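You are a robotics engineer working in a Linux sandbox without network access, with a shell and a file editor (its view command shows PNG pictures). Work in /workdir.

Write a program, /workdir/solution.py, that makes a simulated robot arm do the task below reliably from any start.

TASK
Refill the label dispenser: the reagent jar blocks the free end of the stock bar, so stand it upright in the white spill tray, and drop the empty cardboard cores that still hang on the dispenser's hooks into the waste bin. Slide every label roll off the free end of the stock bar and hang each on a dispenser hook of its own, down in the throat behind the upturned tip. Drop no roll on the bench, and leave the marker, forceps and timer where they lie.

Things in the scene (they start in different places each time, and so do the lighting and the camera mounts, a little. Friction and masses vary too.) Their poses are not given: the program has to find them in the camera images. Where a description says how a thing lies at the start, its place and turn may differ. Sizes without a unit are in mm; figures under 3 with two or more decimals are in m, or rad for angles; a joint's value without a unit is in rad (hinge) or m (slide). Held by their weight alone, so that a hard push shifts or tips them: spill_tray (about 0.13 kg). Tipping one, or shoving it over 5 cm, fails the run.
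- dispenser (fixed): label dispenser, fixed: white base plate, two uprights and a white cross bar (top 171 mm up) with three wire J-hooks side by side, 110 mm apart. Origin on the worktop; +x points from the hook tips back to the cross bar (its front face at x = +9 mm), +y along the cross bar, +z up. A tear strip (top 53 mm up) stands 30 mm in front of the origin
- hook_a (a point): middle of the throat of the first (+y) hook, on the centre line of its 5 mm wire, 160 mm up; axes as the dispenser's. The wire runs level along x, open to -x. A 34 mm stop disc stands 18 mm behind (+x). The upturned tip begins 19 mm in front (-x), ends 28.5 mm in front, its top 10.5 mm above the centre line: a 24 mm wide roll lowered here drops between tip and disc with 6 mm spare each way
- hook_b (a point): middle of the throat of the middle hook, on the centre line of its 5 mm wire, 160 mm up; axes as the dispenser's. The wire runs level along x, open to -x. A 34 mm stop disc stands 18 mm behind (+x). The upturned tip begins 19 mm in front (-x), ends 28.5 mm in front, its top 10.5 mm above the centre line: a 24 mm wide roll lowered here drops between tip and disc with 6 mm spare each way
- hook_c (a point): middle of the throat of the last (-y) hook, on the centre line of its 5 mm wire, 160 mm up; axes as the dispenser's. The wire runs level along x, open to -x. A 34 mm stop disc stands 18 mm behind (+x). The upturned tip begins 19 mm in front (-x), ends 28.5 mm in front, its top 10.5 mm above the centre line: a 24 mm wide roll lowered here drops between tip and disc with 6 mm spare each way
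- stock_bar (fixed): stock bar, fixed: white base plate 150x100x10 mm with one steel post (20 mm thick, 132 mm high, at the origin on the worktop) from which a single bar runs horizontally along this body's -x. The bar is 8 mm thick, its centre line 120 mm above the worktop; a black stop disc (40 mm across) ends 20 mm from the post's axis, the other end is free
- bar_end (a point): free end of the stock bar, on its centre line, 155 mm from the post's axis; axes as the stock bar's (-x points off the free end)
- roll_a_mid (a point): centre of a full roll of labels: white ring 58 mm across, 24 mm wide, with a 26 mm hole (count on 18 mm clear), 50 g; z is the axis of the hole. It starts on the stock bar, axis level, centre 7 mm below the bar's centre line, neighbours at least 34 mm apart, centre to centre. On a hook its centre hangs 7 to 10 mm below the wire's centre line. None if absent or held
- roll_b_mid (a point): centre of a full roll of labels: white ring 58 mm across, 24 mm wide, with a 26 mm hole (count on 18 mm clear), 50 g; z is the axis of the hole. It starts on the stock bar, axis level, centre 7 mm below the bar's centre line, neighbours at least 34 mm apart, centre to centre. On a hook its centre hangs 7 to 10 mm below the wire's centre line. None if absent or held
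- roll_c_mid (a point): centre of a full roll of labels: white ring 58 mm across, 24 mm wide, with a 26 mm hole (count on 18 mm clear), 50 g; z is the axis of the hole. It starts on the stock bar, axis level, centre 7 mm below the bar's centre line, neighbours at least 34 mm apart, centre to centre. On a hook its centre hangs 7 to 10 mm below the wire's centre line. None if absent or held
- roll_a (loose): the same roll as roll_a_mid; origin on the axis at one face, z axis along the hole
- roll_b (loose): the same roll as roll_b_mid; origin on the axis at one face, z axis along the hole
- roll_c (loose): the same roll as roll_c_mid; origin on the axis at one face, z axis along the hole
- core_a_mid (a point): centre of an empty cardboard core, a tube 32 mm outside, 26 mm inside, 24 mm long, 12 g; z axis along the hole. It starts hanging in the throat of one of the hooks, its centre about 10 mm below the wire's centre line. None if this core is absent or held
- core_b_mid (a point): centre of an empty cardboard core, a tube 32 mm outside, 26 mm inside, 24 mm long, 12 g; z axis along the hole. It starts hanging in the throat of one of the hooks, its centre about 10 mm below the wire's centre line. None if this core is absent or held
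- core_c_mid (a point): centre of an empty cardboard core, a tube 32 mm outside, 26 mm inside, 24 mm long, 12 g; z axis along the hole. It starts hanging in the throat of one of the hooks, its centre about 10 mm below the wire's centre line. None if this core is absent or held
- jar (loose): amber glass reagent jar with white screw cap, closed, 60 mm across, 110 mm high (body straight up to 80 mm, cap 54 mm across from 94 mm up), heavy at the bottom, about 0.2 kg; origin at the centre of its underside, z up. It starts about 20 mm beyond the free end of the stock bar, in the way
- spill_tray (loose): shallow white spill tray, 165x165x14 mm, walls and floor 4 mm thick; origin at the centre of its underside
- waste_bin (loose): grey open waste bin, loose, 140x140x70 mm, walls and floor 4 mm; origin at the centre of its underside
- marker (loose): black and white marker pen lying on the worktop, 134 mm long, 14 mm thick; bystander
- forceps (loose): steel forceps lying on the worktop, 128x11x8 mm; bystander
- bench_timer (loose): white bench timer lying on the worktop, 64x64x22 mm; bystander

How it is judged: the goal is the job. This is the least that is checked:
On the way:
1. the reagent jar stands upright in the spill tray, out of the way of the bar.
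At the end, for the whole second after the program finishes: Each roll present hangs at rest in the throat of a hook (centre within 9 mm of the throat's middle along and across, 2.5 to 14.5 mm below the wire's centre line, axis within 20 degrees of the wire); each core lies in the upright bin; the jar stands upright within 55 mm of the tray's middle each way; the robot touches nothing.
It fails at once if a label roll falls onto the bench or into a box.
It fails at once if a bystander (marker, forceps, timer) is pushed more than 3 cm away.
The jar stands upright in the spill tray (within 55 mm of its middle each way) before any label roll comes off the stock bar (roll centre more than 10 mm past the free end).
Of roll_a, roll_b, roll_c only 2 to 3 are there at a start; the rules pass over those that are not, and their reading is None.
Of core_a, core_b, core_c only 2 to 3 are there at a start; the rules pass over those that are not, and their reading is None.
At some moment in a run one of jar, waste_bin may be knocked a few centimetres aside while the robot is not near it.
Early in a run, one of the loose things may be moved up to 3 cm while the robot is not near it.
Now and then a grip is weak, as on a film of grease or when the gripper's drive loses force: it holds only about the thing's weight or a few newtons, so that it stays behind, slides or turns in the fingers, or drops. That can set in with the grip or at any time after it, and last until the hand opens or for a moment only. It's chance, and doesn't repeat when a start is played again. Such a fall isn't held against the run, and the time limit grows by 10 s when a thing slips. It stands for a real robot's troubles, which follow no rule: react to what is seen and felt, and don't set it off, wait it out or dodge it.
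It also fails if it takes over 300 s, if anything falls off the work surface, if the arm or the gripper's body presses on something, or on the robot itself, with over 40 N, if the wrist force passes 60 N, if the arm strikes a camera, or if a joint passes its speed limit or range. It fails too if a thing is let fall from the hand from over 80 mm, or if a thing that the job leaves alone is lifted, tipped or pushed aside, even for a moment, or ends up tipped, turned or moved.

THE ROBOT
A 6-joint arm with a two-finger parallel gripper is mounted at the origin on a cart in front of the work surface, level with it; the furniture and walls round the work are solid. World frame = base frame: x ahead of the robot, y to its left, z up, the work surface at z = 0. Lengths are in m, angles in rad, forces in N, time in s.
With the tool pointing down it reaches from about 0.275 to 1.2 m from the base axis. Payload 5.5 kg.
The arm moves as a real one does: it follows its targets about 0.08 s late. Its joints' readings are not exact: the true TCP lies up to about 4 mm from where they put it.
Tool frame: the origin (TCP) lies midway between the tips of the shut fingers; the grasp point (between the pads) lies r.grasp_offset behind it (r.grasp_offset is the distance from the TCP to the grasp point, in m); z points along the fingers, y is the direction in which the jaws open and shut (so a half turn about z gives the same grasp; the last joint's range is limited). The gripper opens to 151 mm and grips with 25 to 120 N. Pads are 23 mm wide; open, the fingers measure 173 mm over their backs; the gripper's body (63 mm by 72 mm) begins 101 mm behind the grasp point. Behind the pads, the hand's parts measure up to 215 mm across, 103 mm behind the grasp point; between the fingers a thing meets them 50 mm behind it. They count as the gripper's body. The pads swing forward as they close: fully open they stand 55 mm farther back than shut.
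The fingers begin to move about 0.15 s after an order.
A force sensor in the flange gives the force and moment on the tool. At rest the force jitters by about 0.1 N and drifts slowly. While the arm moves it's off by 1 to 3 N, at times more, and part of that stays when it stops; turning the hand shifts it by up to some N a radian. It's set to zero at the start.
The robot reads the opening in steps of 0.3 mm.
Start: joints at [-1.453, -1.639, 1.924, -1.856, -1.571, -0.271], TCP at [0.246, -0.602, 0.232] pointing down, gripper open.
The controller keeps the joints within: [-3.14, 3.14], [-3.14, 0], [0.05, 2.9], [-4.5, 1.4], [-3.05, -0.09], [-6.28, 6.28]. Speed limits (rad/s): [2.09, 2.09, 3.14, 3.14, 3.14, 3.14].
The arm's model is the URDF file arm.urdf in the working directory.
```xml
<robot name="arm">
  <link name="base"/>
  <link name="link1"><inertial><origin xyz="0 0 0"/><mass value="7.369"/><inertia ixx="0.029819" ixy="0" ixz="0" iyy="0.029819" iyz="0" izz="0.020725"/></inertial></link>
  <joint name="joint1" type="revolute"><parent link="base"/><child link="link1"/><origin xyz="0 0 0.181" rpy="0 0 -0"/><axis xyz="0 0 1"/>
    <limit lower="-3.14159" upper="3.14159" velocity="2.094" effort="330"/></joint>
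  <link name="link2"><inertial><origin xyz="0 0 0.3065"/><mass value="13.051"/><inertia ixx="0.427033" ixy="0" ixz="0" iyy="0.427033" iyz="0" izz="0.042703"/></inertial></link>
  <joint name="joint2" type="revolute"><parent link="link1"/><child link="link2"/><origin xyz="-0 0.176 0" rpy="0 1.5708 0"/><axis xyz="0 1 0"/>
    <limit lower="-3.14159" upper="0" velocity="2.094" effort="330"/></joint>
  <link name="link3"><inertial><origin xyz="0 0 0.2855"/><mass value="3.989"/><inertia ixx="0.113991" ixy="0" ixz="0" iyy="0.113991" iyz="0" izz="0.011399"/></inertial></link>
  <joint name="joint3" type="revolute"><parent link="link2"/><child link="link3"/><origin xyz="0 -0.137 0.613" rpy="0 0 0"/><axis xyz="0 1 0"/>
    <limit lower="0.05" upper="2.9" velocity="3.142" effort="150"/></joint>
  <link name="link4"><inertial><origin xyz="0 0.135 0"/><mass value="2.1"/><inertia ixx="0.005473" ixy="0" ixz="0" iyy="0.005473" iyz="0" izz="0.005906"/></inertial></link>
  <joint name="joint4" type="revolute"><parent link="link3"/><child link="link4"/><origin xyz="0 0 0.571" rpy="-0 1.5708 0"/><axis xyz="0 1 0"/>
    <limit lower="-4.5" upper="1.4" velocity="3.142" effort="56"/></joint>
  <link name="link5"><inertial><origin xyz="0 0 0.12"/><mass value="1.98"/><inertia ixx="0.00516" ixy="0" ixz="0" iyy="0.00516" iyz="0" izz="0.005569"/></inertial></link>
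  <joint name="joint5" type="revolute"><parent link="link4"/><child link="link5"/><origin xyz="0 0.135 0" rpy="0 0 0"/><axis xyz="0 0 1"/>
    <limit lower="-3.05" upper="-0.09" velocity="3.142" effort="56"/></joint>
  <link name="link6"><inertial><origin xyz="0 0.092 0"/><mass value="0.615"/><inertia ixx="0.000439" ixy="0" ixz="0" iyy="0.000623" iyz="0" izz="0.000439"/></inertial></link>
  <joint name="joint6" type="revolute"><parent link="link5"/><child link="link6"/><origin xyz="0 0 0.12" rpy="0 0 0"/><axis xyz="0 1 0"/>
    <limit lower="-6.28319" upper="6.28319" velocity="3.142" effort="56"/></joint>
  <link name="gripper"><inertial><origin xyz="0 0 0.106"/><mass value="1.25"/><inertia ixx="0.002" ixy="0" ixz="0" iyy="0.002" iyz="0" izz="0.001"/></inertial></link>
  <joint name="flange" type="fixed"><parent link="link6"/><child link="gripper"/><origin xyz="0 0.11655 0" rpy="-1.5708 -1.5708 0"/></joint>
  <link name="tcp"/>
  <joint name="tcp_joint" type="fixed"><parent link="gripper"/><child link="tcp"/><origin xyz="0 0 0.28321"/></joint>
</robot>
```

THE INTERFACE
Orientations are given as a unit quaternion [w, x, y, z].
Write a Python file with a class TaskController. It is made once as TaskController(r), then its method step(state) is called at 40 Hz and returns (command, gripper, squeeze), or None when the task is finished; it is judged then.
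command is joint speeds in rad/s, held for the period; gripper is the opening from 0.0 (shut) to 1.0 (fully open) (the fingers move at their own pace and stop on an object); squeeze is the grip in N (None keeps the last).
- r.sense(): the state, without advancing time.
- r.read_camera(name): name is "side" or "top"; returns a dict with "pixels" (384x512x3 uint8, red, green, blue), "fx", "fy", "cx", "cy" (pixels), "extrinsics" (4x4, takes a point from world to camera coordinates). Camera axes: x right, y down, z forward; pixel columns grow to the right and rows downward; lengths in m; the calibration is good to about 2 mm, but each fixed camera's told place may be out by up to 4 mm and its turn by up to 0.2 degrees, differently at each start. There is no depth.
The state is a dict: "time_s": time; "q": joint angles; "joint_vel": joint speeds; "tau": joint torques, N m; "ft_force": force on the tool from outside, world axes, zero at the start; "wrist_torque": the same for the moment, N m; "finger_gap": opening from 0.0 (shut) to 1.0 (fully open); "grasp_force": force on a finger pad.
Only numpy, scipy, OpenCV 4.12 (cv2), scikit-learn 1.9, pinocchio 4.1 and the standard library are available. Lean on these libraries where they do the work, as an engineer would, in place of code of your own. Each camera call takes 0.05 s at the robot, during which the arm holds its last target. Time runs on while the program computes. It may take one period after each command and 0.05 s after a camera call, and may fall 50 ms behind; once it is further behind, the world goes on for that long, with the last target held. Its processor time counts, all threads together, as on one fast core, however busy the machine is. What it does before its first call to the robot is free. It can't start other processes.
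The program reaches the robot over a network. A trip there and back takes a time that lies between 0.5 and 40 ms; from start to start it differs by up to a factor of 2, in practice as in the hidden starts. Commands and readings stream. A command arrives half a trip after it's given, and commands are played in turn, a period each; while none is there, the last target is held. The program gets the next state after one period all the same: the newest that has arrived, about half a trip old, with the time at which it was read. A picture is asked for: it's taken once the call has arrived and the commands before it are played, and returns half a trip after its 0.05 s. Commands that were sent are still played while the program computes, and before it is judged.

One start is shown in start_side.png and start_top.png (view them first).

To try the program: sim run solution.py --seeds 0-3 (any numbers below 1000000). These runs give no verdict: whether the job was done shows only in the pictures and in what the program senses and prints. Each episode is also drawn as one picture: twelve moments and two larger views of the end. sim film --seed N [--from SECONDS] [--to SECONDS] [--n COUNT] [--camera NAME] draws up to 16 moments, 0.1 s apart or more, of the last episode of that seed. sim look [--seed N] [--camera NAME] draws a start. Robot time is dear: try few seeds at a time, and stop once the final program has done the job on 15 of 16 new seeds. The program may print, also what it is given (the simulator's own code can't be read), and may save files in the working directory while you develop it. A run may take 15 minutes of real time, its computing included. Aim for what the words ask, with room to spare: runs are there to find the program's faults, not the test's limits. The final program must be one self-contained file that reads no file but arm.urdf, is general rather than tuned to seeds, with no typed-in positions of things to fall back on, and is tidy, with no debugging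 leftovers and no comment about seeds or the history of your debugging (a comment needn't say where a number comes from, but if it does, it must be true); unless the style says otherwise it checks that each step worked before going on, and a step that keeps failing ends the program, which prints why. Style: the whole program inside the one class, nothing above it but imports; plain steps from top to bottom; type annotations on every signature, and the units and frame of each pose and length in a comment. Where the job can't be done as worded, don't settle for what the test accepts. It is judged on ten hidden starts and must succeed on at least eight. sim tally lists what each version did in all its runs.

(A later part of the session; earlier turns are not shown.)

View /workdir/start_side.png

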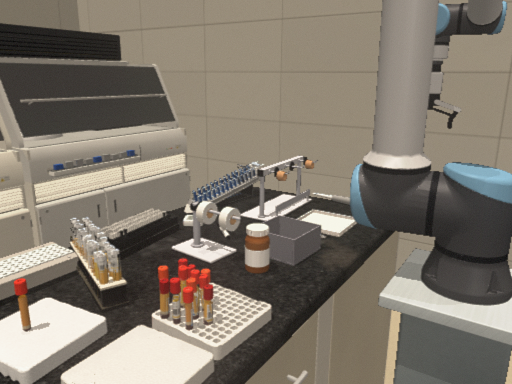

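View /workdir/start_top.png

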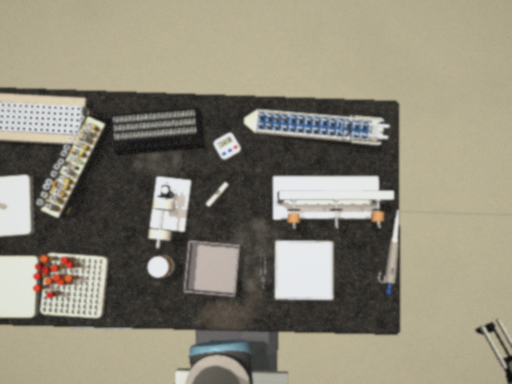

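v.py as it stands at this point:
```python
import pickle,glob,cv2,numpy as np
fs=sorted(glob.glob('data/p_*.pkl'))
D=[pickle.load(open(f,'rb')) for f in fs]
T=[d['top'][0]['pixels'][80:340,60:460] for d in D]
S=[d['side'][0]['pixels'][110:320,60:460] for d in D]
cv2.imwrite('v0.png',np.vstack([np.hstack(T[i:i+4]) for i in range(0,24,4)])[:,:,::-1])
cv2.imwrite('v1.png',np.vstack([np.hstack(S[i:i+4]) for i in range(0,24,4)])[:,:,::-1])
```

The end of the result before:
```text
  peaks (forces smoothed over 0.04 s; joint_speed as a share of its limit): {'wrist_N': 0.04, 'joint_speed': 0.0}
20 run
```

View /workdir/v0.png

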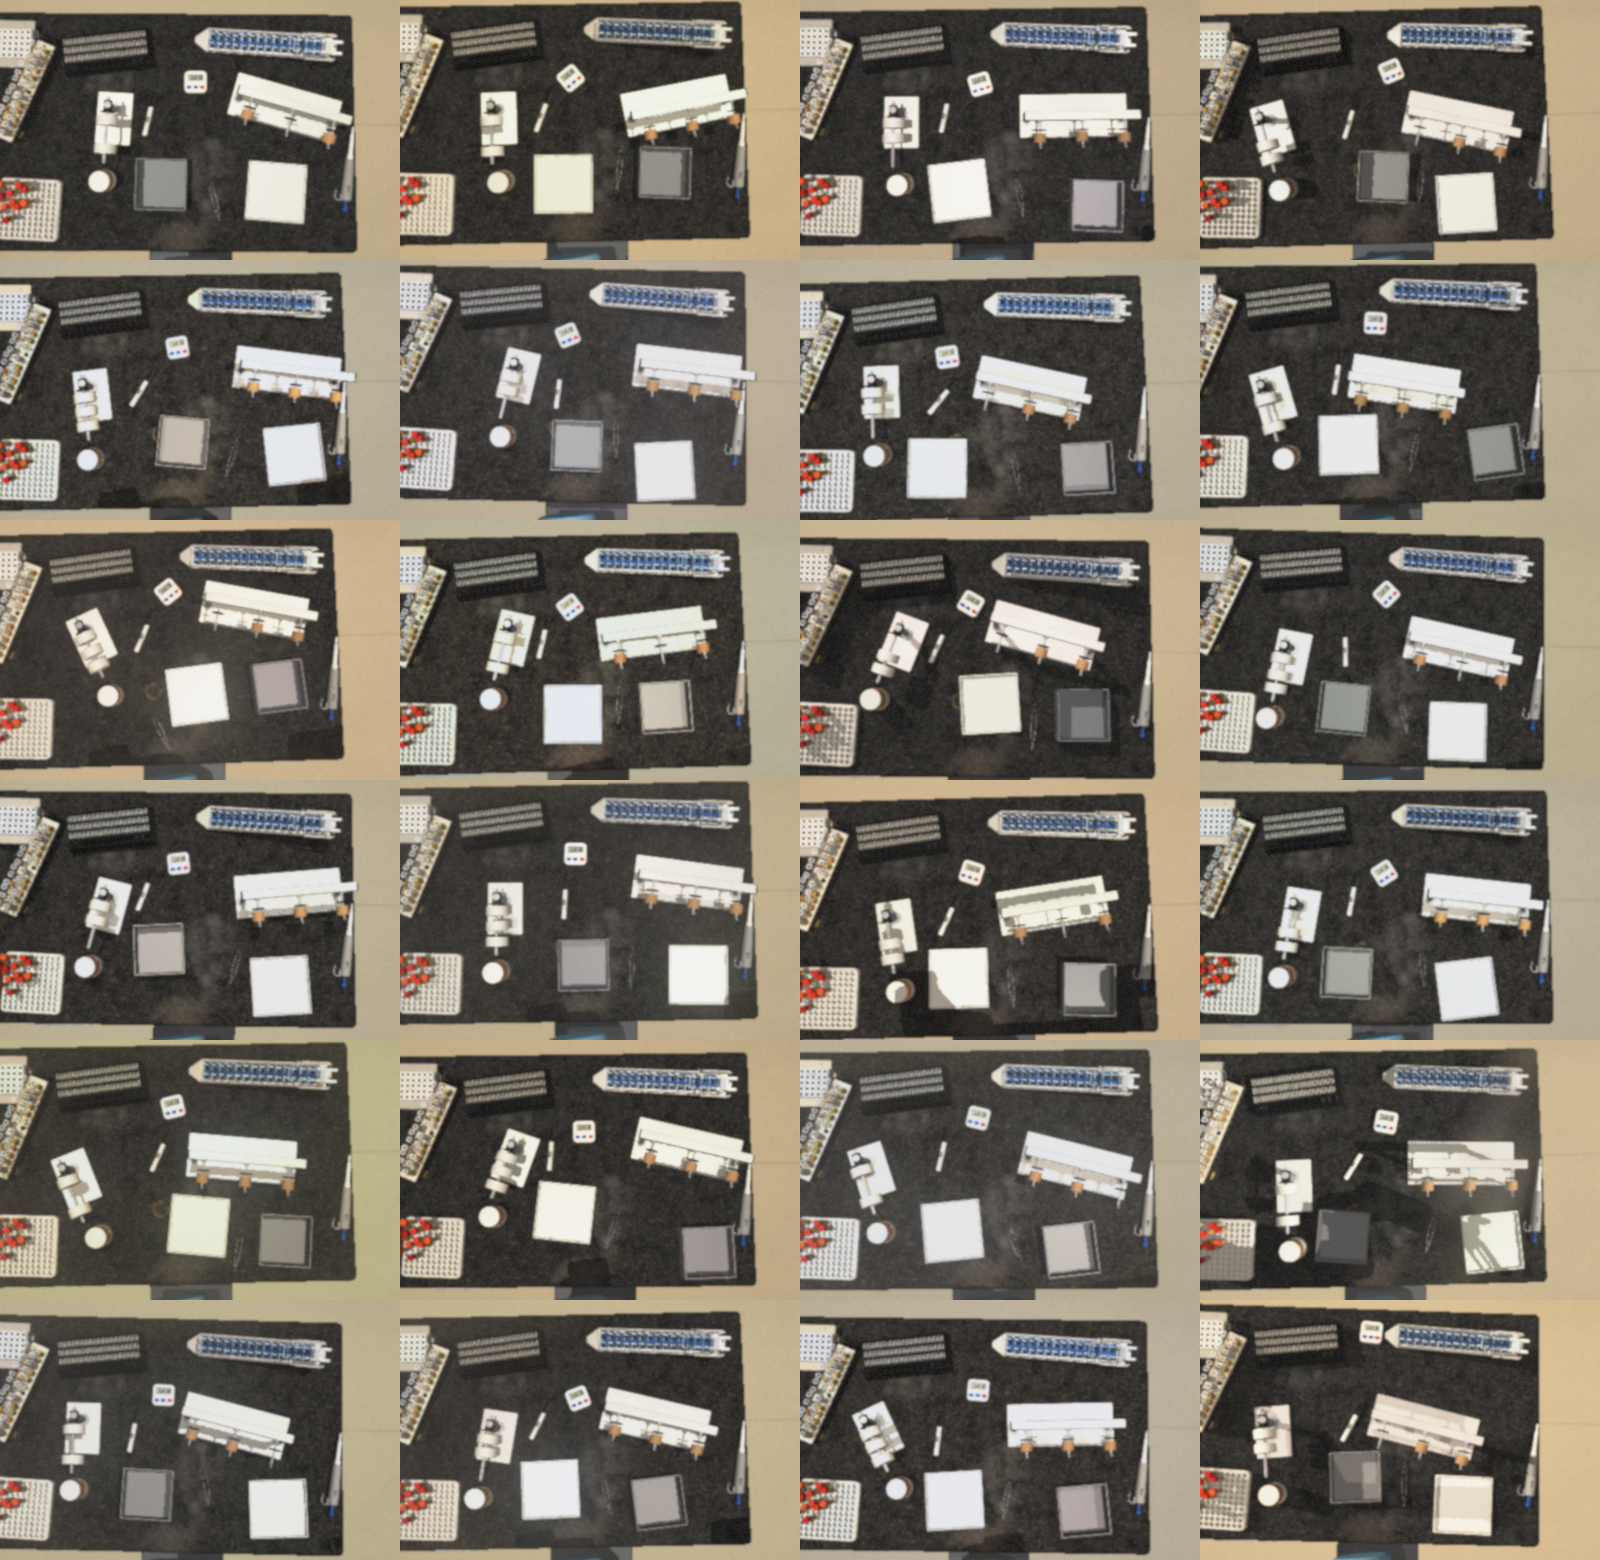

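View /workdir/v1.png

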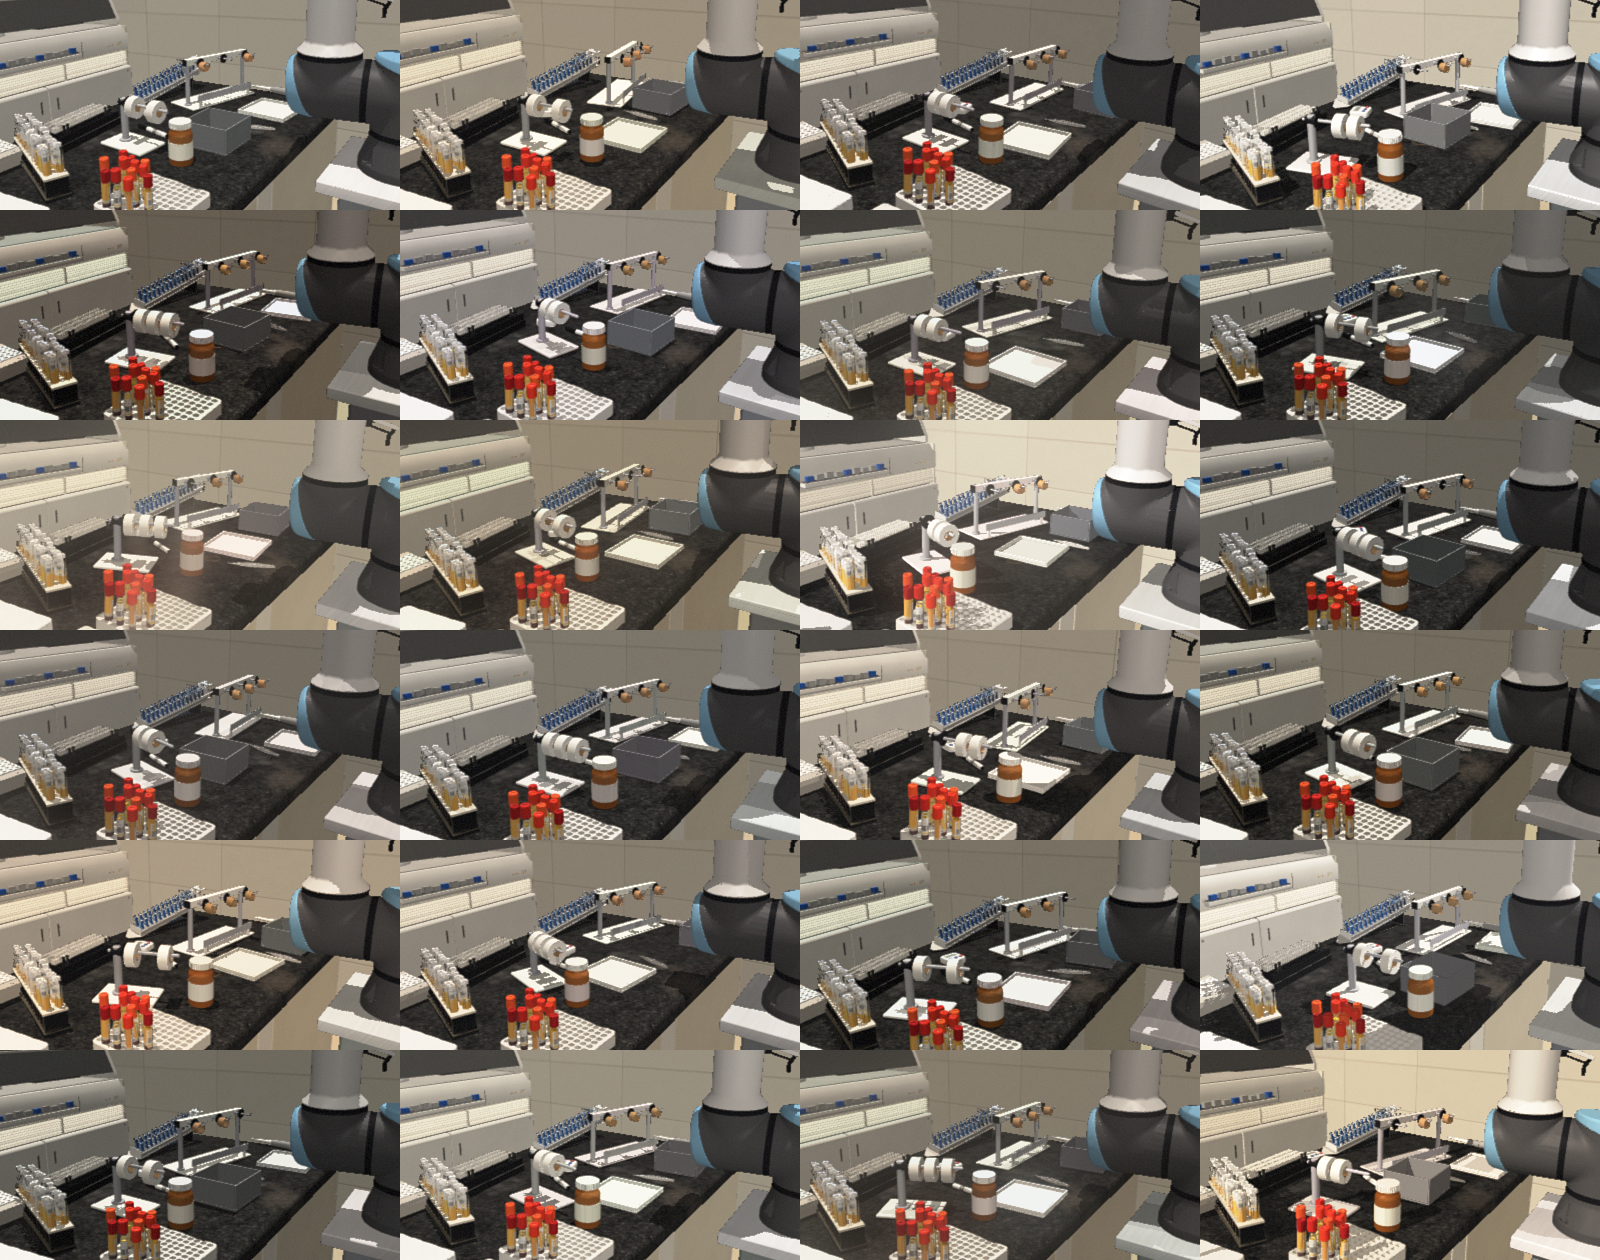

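```bash
cd /workdir; cat > per.py <<'E'
import pickle,glob,cv2,numpy as np,time
from scipy.ndimage import map_coordinates
from scipy.optimize import least_squares
fs=sorted(glob.glob('data/p_*.pkl'))
def load(f):
    d=pickle.load(open(f,'rb')); o={}
    for n in d:
        c=dict(d[n][0]); c['rgb']=np.mean([x['pixels'] for x in d[n]],0).astype(np.float32); c['grey']=c['rgb'].mean(2); o[n]=c
    return o
D=[load(f) for f in fs]
def proj(c,p):
    q=p@c['extrinsics'][:3,:3].T+c['extrinsics'][:3,3]
    return np.stack([c['fx']*q[...,0]/q[...,2]+c['cx'],c['fy']*q[...,1]/q[...,2]+c['cy']],-1)
def samp(c,p,k='grey'):
    uv=proj(c,p).astype(np.float32); s=uv.shape[:-1]; uv=uv.reshape(s[0],-1,2)
    return cv2.remap(c[k],uv,None,cv2.INTER_LINEAR,borderMode=cv2.BORDER_REPLICATE).reshape(s+c[k].shape[2:])
def R(a): return np.array([[np.cos(a),-np.sin(a),0],[np.sin(a),np.cos(a),0],[0,0,1]])
def place(pose,p): return p@R(pose[2]).T+[pose[0],pose[1],0]
def rect(x0,x1,y0,y1,z):
    P=[];N=[]
    for x,s in((x0,-1),(x1,1)):
        for y in np.arange(y0+.008,y1-.006,.004): P.append([x,y,z]);N.append([s,0,0])
    for y,s in((y0,-1),(y1,1)):
        for x in np.arange(x0+.008,x1-.006,.004): P.append([x,y,z]);N.append([0,s,0])
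    return np.array(P),np.array(N,float)
def circ(r,z):
    a=np.linspace(0,2*np.pi,48,endpoint=False);N=np.c_[np.cos(a),np.sin(a),0*a];return N*r+[0,0,z],N
def search(c,shape,yaws,floor=0.):
    P,N=shape; h=.003
    X,Y=np.meshgrid(np.arange(.2,.95,h),np.arange(-.55,.6,h),indexing='ij')
    im=np.log(samp(c,np.stack([X,Y,0*X+P[0,2]],-1))+10)
    g=np.dstack([cv2.Sobel(im,cv2.CV_32F,0,1),cv2.Sobel(im,cv2.CV_32F,1,0)])/8
    g/=np.linalg.norm(g,axis=2,keepdims=True)+.05
    best=(-1,)
    k=int(np.linalg.norm(P[:,:2],axis=1).max()/h)+2
    for a in yaws:
        T=np.zeros((2*k+1,2*k+1,2),np.float32); ij=np.rint((P@R(a).T)[:,:2]/h).astype(int)+k
        np.add.at(T,(ij[:,0],ij[:,1]),-(N@R(a).T)[:,:2]/len(P))
        m=sum(cv2.filter2D(g[...,i],-1,T[...,i],borderType=cv2.BORDER_CONSTANT) for i in (0,1))
        i=np.unravel_index(m.argmax(),m.shape)
        if m[i]>best[0]: best=(m[i],np.array([X[i],Y[i],a]))
    return best
def edges(c,shape,pose,w):
    P,N=shape; t=np.arange(-w,w+1e-6,.0005)
    pr=samp(c,place(pose,P[:,None]+N[:,None]*t[:,None]))
    from scipy.ndimage import gaussian_filter1d as G
    d=-G(pr,3,axis=1,order=1,mode='nearest'); i=d.argmax(1)
    return t[i],d.max(1)
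def refine(c,shape,pose):
    P,N=shape
    for w in(.009,.006):
        o,s=edges(c,shape,pose,w); E=place(pose,P+N*o[:,None]); wt=np.clip(s/np.median(s),0,1)
        pose=least_squares(lambda p:wt*((place(p,P)-E)*(N@R(pose[2]).T)).sum(1),pose,loss='cauchy',f_scale=.001).x
    return pose
if __name__=='__main__':
  S=dict(disp=(rect(-.06,.06,-.15,.15,.008),np.radians(np.arange(-40,41,2.5))),stock=(rect(-.11,.04,-.05,.05,.01),np.radians(np.arange(-44,45,4))),tray=(rect(-.0825,.0825,-.0825,.0825,.014),np.radians(np.arange(-45,45,3))),bin=(rect(-.07,.07,-.07,.07,.07),np.radians(np.arange(-45,45,3))),jar=(circ(.027,.11),[0]))
  out=[]
  for n,d in enumerate(D):
    o={};t=time.time()
    for k,(sh,y) in S.items():
        s,p=search(d['top'],sh,y); p=refine(d['top'],sh,p); o[k]=p
        e,_=edges(d['top'],sh,p,.006)
        print(n if k=='disp' else '',k,'%.2f'%s,(p*[1000,1000,57.3]).round(0),end=' ')
        if k=='disp': print([float(round(np.median(e[sh[1]@v>.5])*1e3,1)) for v in np.array([[1,0,0],[0,1,0]])],end='')
    print(round(time.time()-t,2)); out.append(o)
  pickle.dump(out,open('poses.pkl','wb'))
E
python per.py
```

```text
0 disp 0.68 [ 682. -267.  -16.] [0.5, 0.0] stock 0.79 [679. 219.  -3.]  tray 0.85 [ 436. -243.   -5.]  bin 0.77 [456.  79.  -1.]  jar 0.85 [466. 241.  -0.] 1.02
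1 disp 0.68 [ 646. -264.   10.] [0.0, 0.0] stock 0.86 [652. 241.   1.]  tray 0.88 [426.  61.  -1.]  bin 0.77 [ 453. -222.   -3.]  jar 0.85 [439. 227.   0.] 1.01
2 disp 0.64 [ 633. -246.    0.] [0.0, 0.0] stock 0.86 [651. 248.  -0.]  tray 0.85 [416.  81.   7.]  bin 0.78 [ 373. -306.   -4.]  jar 0.85 [438. 241.   0.] 1.01
3 disp 0.66 [ 617. -203.  -14.] [0.5, 0.0] stock 0.77 [491. -12.  -4.]  tray 0.88 [ 375. -221.    2.]  bin 0.76 [459.  11.  -4.]  jar 0.86 [432. 290.  -0.] 1.01
4 disp 0.66 [ 650. -295.   -8.] [0.5, 0.0] stock 0.70 [626. 275.   6.]  tray 0.84 [ 410. -310.    5.]  bin 0.77 [451.  10.  -6.]  jar 0.86 [410. 264.  -0.] 1.02
5 disp 0.61 [ 655. -298.   -6.] [0.3, 0.0] stock 0.83 [661. 182. -12.]  tray 0.83 [ 360. -240.    4.]  bin 0.69 [428.  13.  -1.]  jar 0.85 [450. 218.  -0.] 1.03
6 disp 0.64 [ 625. -131.  -14.] [0.0, 0.0] stock 0.83 [656. 289.   1.]  tray 0.87 [401. 135.  -2.]  bin 0.74 [ 392. -281.    1.]  jar 0.86 [446. 288.   0.] 1.04
7 disp 0.66 [609. -73. -10.] [0.0, 0.0] stock 0.75 [610. 305.  16.]  tray 0.88 [434.  83.   1.]  bin 0.72 [ 410. -322.    7.]  jar 0.86 [405. 247.  -0.] 1.04
8 disp 0.68 [ 710. -220.  -12.] [0.5, 0.0] stock 0.74 [670. 268.  23.]  tray 0.84 [463. -49.   6.]  bin 0.78 [ 481. -283.    6.]  jar 0.84 [469. 193.  -0.] 1.03
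9 disp 0.65 [ 651. -194.    6.] [0.0, 0.0] stock 0.83 [681. 195. -14.]  tray 0.87 [422.  33.  -1.]  bin 0.77 [ 436. -228.    2.]  jar 0.86 [472. 249.  -0.] 1.03
10 disp 0.71 [ 666. -155.  -15.] [0.5, 0.0] stock 0.84 [670. 227. -20.]  tray 0.85 [463. -12.   4.]  bin 0.63 [625. 208. -20.]  jar 0.86 [473. 304.   0.] 1.0
11 disp 0.66 [ 614. -215.  -11.] [0.0, 0.0] stock 0.83 [607. 264.  -9.]  tray 0.88 [ 369. -219.   -1.]  bin 0.77 [428. 107.  -4.]  jar 0.86 [399. 308.   0.] 0.99
12 disp 0.63 [ 656. -275.    5.] [0.0, 0.0] stock 0.83 [646. 234. -14.]  tray 0.85 [ 385. -256.    4.]  bin 0.78 [484.  89.   3.]  jar 0.86 [436. 284.  -0.] 0.99
13 disp 0.61 [ 660. -280.   -9.] [0.0, 0.0] stock 0.85 [628. 240.  -1.]  tray 0.86 [ 394. -306.   -2.]  bin 0.70 [429.  25.  -1.]  jar 0.85 [416. 256.   0.] 1.04
14 disp 0.63 [ 633. -191.    8.] [-4.0, 4.0] stock 0.73 [ 418. -262.   -3.]  tray 0.89 [424.  85.   0.]  bin 0.79 [ 388. -273.   -3.]  jar 0.82 [395. 241.  -0.] 1.01
15 disp 0.60 [ 622. -256.   -6.] [0.0, 0.0] stock 0.84 [613. 247.  -9.]  tray 0.85 [ 363. -228.    7.]  bin 0.76 [410. 113.  -3.]  jar 0.86 [400. 290.  -0.] 1.0
16 disp 0.60 [ 614. -152.   -6.] [0.3, 0.0] stock 0.76 [597. 328.  21.]  tray 0.83 [423. -30.  -7.]  bin 0.70 [ 380. -266.   -5.]  jar 0.85 [403. 242.  -0.] 1.01
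17 disp 0.67 [ 664. -276.  -14.] [0.0, 0.0] stock 0.83 [672. 209. -20.]  tray 0.86 [478.  78.  -6.]  bin 0.76 [ 366. -325.    2.]  jar 0.85 [469. 274.   0.] 0.99
18 disp 0.65 [ 613. -242.  -15.] [0.5, 0.0] stock 0.72 [631. 348.  18.]  tray 0.84 [425. 104.   6.]  bin 0.76 [ 375. -223.    6.]  jar 0.84 [424. 293.  -0.] 1.0
19 disp 0.50 [ 615. -235.   -2.] [0.0, 0.0] stock 0.86 [589. 246.   1.]  tray 0.79 [ 381. -326.    5.]  bin 0.75 [410. 103.  -6.]  jar 0.84 [377. 241.   0.] 1.04
20 disp 0.61 [ 641. -145.  -14.] [0.5, 0.0] stock 0.81 [654. 292.  -0.]  tray 0.86 [ 397. -281.    2.]  bin 0.63 [432.  92.  -2.]  jar 0.85 [442. 297.  -0.] 1.05
21 disp 0.64 [ 634. -199.  -14.] [0.0, 0.0] stock 0.82 [625. 254. -10.]  tray 0.85 [433. 106.   2.]  bin 0.79 [ 394. -201.    6.]  jar 0.85 [416. 300.  -0.] 1.03
22 disp 0.62 [ 637. -210.    2.] [0.3, 0.0] stock 0.74 [641. 334.  26.]  tray 0.84 [411.  92.   4.]  bin 0.77 [ 389. -276.    6.]  jar 0.86 [446. 240.  -0.] 1.05
23 disp 0.63 [ 607. -128.  -13.] [0.0, 0.0] stock 0.80 [613. 307.   6.]  tray 0.87 [ 381. -253.   -1.]  bin 0.79 [455.  57.   3.]  jar 0.85 [402. 287.  -0.] 1.06
```

```bash
cd /workdir; cat > m.py <<'E'
from per import *
O=pickle.load(open('poses.pkl','rb'))
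def avg(k,z,xs,ys,skip,cam='top'):
    X,Y=np.meshgrid(xs,ys,indexing='ij')
    return np.mean([samp(d[cam],place(o[k],np.stack([X,Y,0*X+z],-1)),'rgb') for i,(d,o) in enumerate(zip(D,O)) if i not in skip],0)
xs=np.arange(.08,-.12,-.0004);ys=np.arange(.18,-.18,-.0004)
ims=[avg('disp',z,xs,ys,[14]) for z in(.171,.16,.15)]
np.set_printoptions(linewidth=200,suppress=True)
from scipy.signal import find_peaks
def ed(v,t):
    from scipy.ndimage import gaussian_filter1d as G
    g=G(v,2,order=1); i,_=find_peaks(abs(g),height=.6); return [(round(float(t[j]*1e3),1),round(float(g[j]),1)) for j in i]
j=lambda a,v:abs(a-v).argmin()
print('bar x',ed(ims[0][:,j(ys,-.145)].mean(-1),xs),ed(ims[0][:,j(ys,.055)].mean(-1),xs))
print('bar y',ed(ims[0][j(xs,-.002)].mean(-1),ys))
for y in(.11,0,-.11):
  print('core x',ed(ims[1][:,j(ys,y)]@[1,0,-1],xs),'wire',ed(ims[1][:,j(ys,y)].mean(-1),xs), 'disc',ed(ims[1][:,j(ys,y+.011)].mean(-1),xs))
print('core y',ed(ims[2][j(xs,-.062)]@[1,0,-1],ys))
xs2=np.arange(.06,-.18,-.0004);ys2=np.arange(.08,-.08,-.0004)
s=[avg('stock',z,xs2,ys2,[3,14]) for z in(.01,.12,.132)]
print('bar',ed(s[1][:,j(ys2,0)].mean(-1),xs2),ed(s[1][j(xs2,-.145)].mean(-1),ys2))
print('plate',ed(s[0][:,j(ys2,-.035)].mean(-1),xs2),ed(s[0][j(xs2,.025)].mean(-1),ys2))
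s=np.hstack(s); a=np.vstack(ims[1:]); a=np.pad(a,((0,0),(0,s.shape[1]-a.shape[1]),(0,0)))
cv2.imwrite('v0.png',np.vstack([a,s])[:,:,::-1])
E
python m.py
```

View /workdir/v0.png

```text
bar x [(-4.0, 8.9), (-28.0, -8.3)] [(38.0, 4.8), (36.8, 4.8), (-25.6, -3.6), (-32.0, 1.6), (-74.8, -5.4)]
bar y [(169.6, -0.7), (156.4, 3.7), (142.0, 2.2), (-120.4, -2.6), (-122.4, -2.7), (-135.6, -1.5), (-154.8, -1.4)]
core x [(-24.0, 0.6), (-61.2, 2.9), (-86.8, -3.2)] wire [(39.2, 5.0), (-25.2, -4.5), (-33.2, 2.4), (-50.4, -5.8), (-56.0, 4.5), (-62.8, -1.5), (-73.6, -1.0), (-86.4, -2.8)] disc [(38.0, 5.2), (-25.2, -4.9), (-33.6, 1.9), (-50.8, -1.4), (-56.4, 0.8), (-73.6, -3.9)]
core x [(-23.6, 0.7), (-59.6, 2.8), (-85.2, -3.6)] wire [(38.0, 5.1), (-25.2, -4.3), (-32.4, 2.1), (-50.4, -5.9), (-56.4, 3.9), (-62.4, -1.1), (-84.4, -3.3)] disc [(38.8, 5.1), (-24.8, -3.8), (-32.8, 1.6), (-50.8, -1.5), (-62.4, -1.1), (-73.6, -3.3)]
core x [(-23.6, 0.6), (-61.6, 2.9), (-86.4, -3.5)] wire [(38.4, 5.3), (-26.0, -5.6), (-36.8, 2.5), (-50.4, -5.7), (-56.0, 4.7), (-63.2, -2.0), (-86.8, -3.1)] disc [(38.4, 5.4), (-25.2, -4.6), (-32.8, 1.3), (-35.6, 1.4), (-39.2, 1.4), (-50.8, -1.4), (-55.6, 0.8), (-63.2, -2.7), (-73.2, -2.6), (-85.6, -1.6)]
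core y [(116.0, 1.8), (89.2, -2.2), (6.4, 2.2), (-20.8, -2.5), (-102.8, 1.7), (-132.8, -2.4)]
bar [(28.0, 5.5), (4.8, -4.3), (-2.0, 4.8), (-18.8, -7.1), (-30.4, 7.1), (-58.8, -2.4), (-67.2, 0.8), (-74.0, 1.4), (-98.4, -2.0), (-117.2, 2.1), (-140.4, -2.4), (-165.6, -5.5), (-178.4, 1.2)] [(28.0, 1.1), (26.8, 1.1), (6.0, 5.5), (-3.6, -5.5), (-28.8, -0.7)]
plate [(40.4, 8.6), (-111.2, -8.2)] [(51.6, 8.2), (29.2, -0.9), (19.6, 0.8), (16.0, 0.8), (-50.4, -8.4)]
[ WARN:0@2.738] global loadsave.cpp:1063 imwrite_ Unsupported depth image for selected encoder is fallbacked to CV_8U.
```

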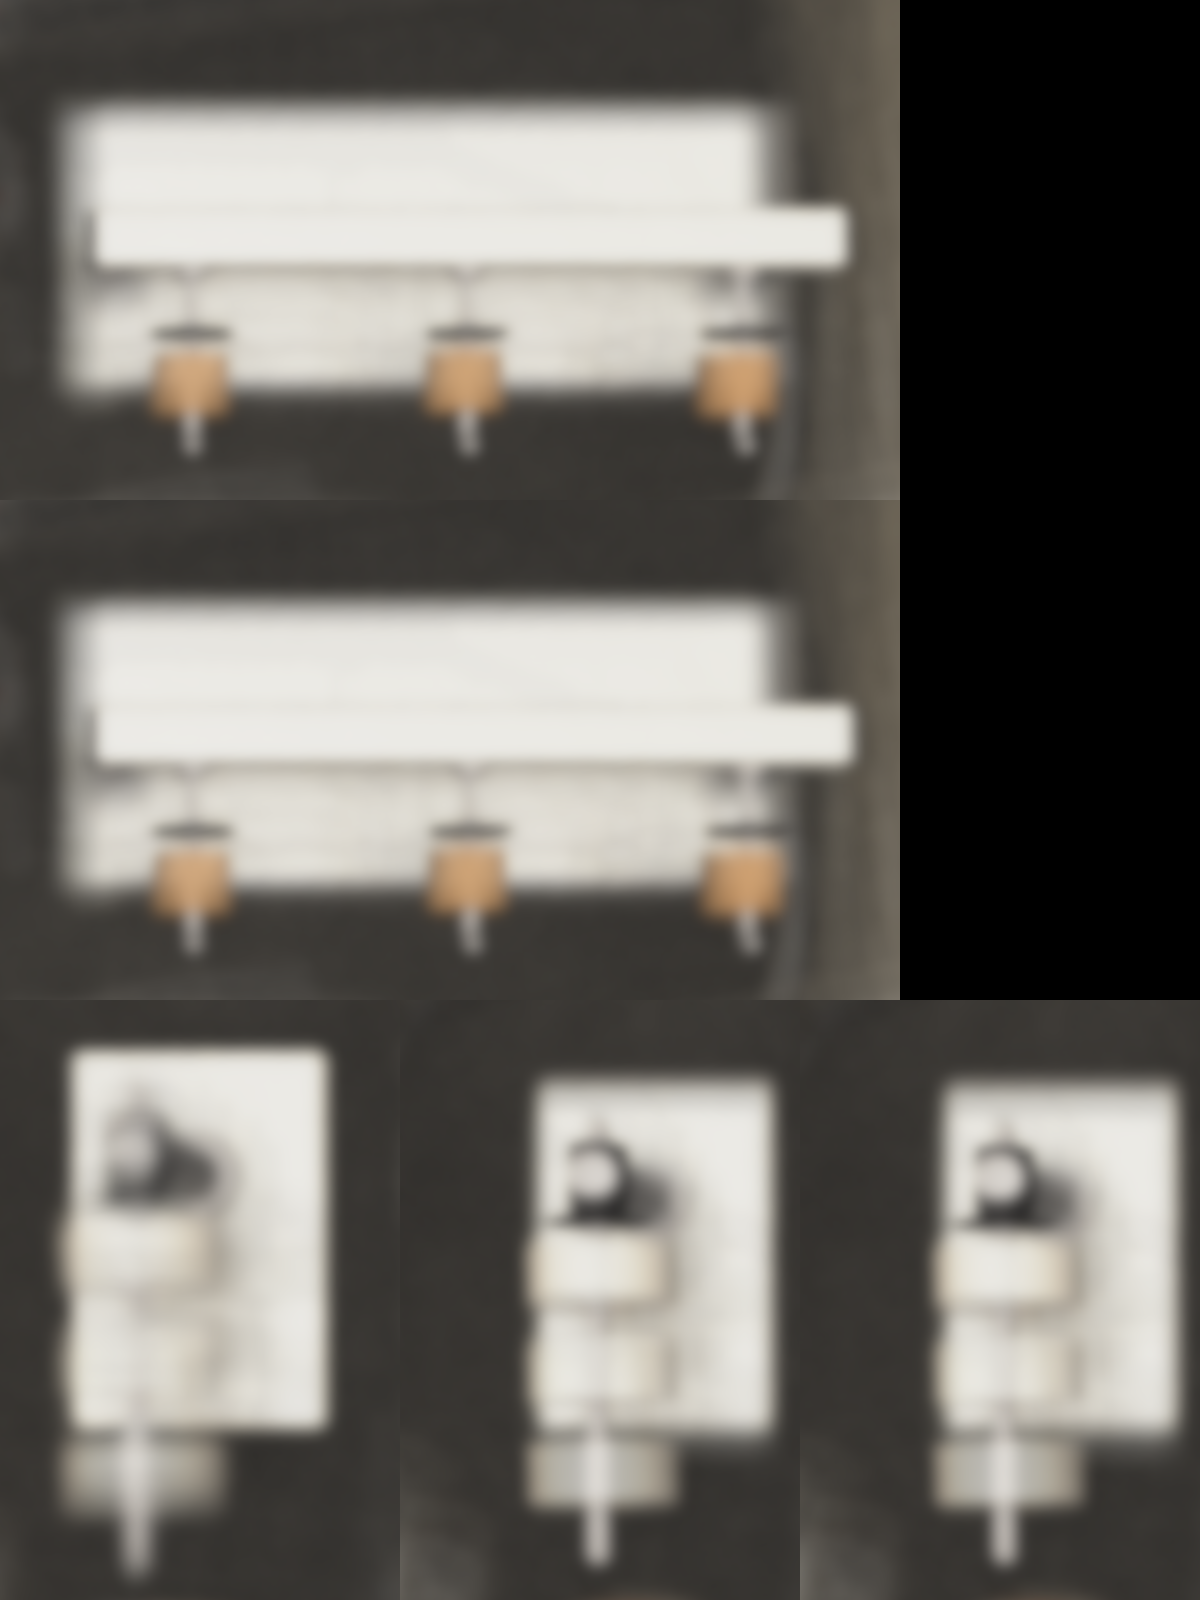

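```bash
cd /workdir; cat >> m.py <<'E'
a=avg('disp',.008,xs,ys,[14]).mean(-1)
print('PLATE',ed(a[:,j(ys,.055)],xs),ed(a[:,j(ys,-.055)],xs),ed(a[j(xs,.04)],ys))
for n in (0,1,2,6,7,8):
  a=avg('disp',.008,xs,ys,[i for i in range(24) if i!=n]).mean(-1)
  print(n,[e for e in ed(a[:,j(ys,.055)],xs) if abs(e[1])>3],[e for e in ed(a[j(xs,.04)],ys) if abs(e[1])>3])
E
python m.py 2>&1 | tail -8
```

```text
plate [(40.4, 8.6), (-111.2, -8.2)] [(51.6, 8.2), (29.2, -0.9), (19.6, 0.8), (16.0, 0.8), (-50.4, -8.4)]
PLATE [(60.0, 8.5), (-2.0, -0.9), (-8.8, -1.1), (-17.6, 1.1), (-65.6, -6.5)] [(60.0, 8.5), (-0.4, -0.9), (-3.2, -0.8), (-7.2, -1.0), (-16.8, 1.2), (-65.2, -6.3)] [(150.0, 8.3), (-162.4, -8.3)]
0 [(59.6, 9.5), (-1.2, -5.9), (-16.4, 5.7), (-64.8, -6.7)] [(149.2, 9.5), (-163.2, -9.1)]
1 [(60.0, 9.8), (-19.6, -3.9), (-43.6, 4.5), (-66.8, -8.6), (-110.8, 3.7)] [(150.4, 9.6), (-162.4, -9.5)]
2 [(60.4, 8.9), (-13.2, -4.0), (-19.2, 4.3), (-68.4, -8.8)] [(148.8, 8.9), (-162.0, -8.5)]
6 [(60.0, 9.4), (-11.2, -4.0), (-64.4, -7.7)] [(150.4, 8.4), (-161.2, -8.7)]
7 [(60.8, 9.3), (-66.0, -6.5)] [(150.4, 8.6), (-161.6, -8.3), (-162.8, -8.3)]
8 [(59.6, 9.1), (1.6, -5.0), (-16.4, 4.3), (-62.0, -6.4)] [(150.0, 8.8), (-161.2, -8.5)]
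```

```bash
cd /workdir; cat > m2.py <<'E'
from per import *
O=pickle.load(open('poses.pkl','rb'))
T=[];S=[]
for i,(d,o) in enumerate(zip(D,O)):
    if i in(3,14): continue
    X,Y=np.meshgrid(np.arange(.02,-.18,-.0005),np.arange(.05,-.05,-.0005))
    t=samp(d['top'],place(o['stock'],np.stack([X,Y,0*X+.12],-1)),'rgb')
    s=samp(d['side'],place(o['stock'],np.stack([X,0*X,Y+.113],-1)),'rgb')
    T.append(np.vstack([t,s]))
cv2.imwrite('v0.png',np.vstack([np.hstack(T[i:i+4]) for i in range(0,20,4)])[:,:,::-1].astype(np.uint8))
E
python m2.py
```

View /workdir/v0.png

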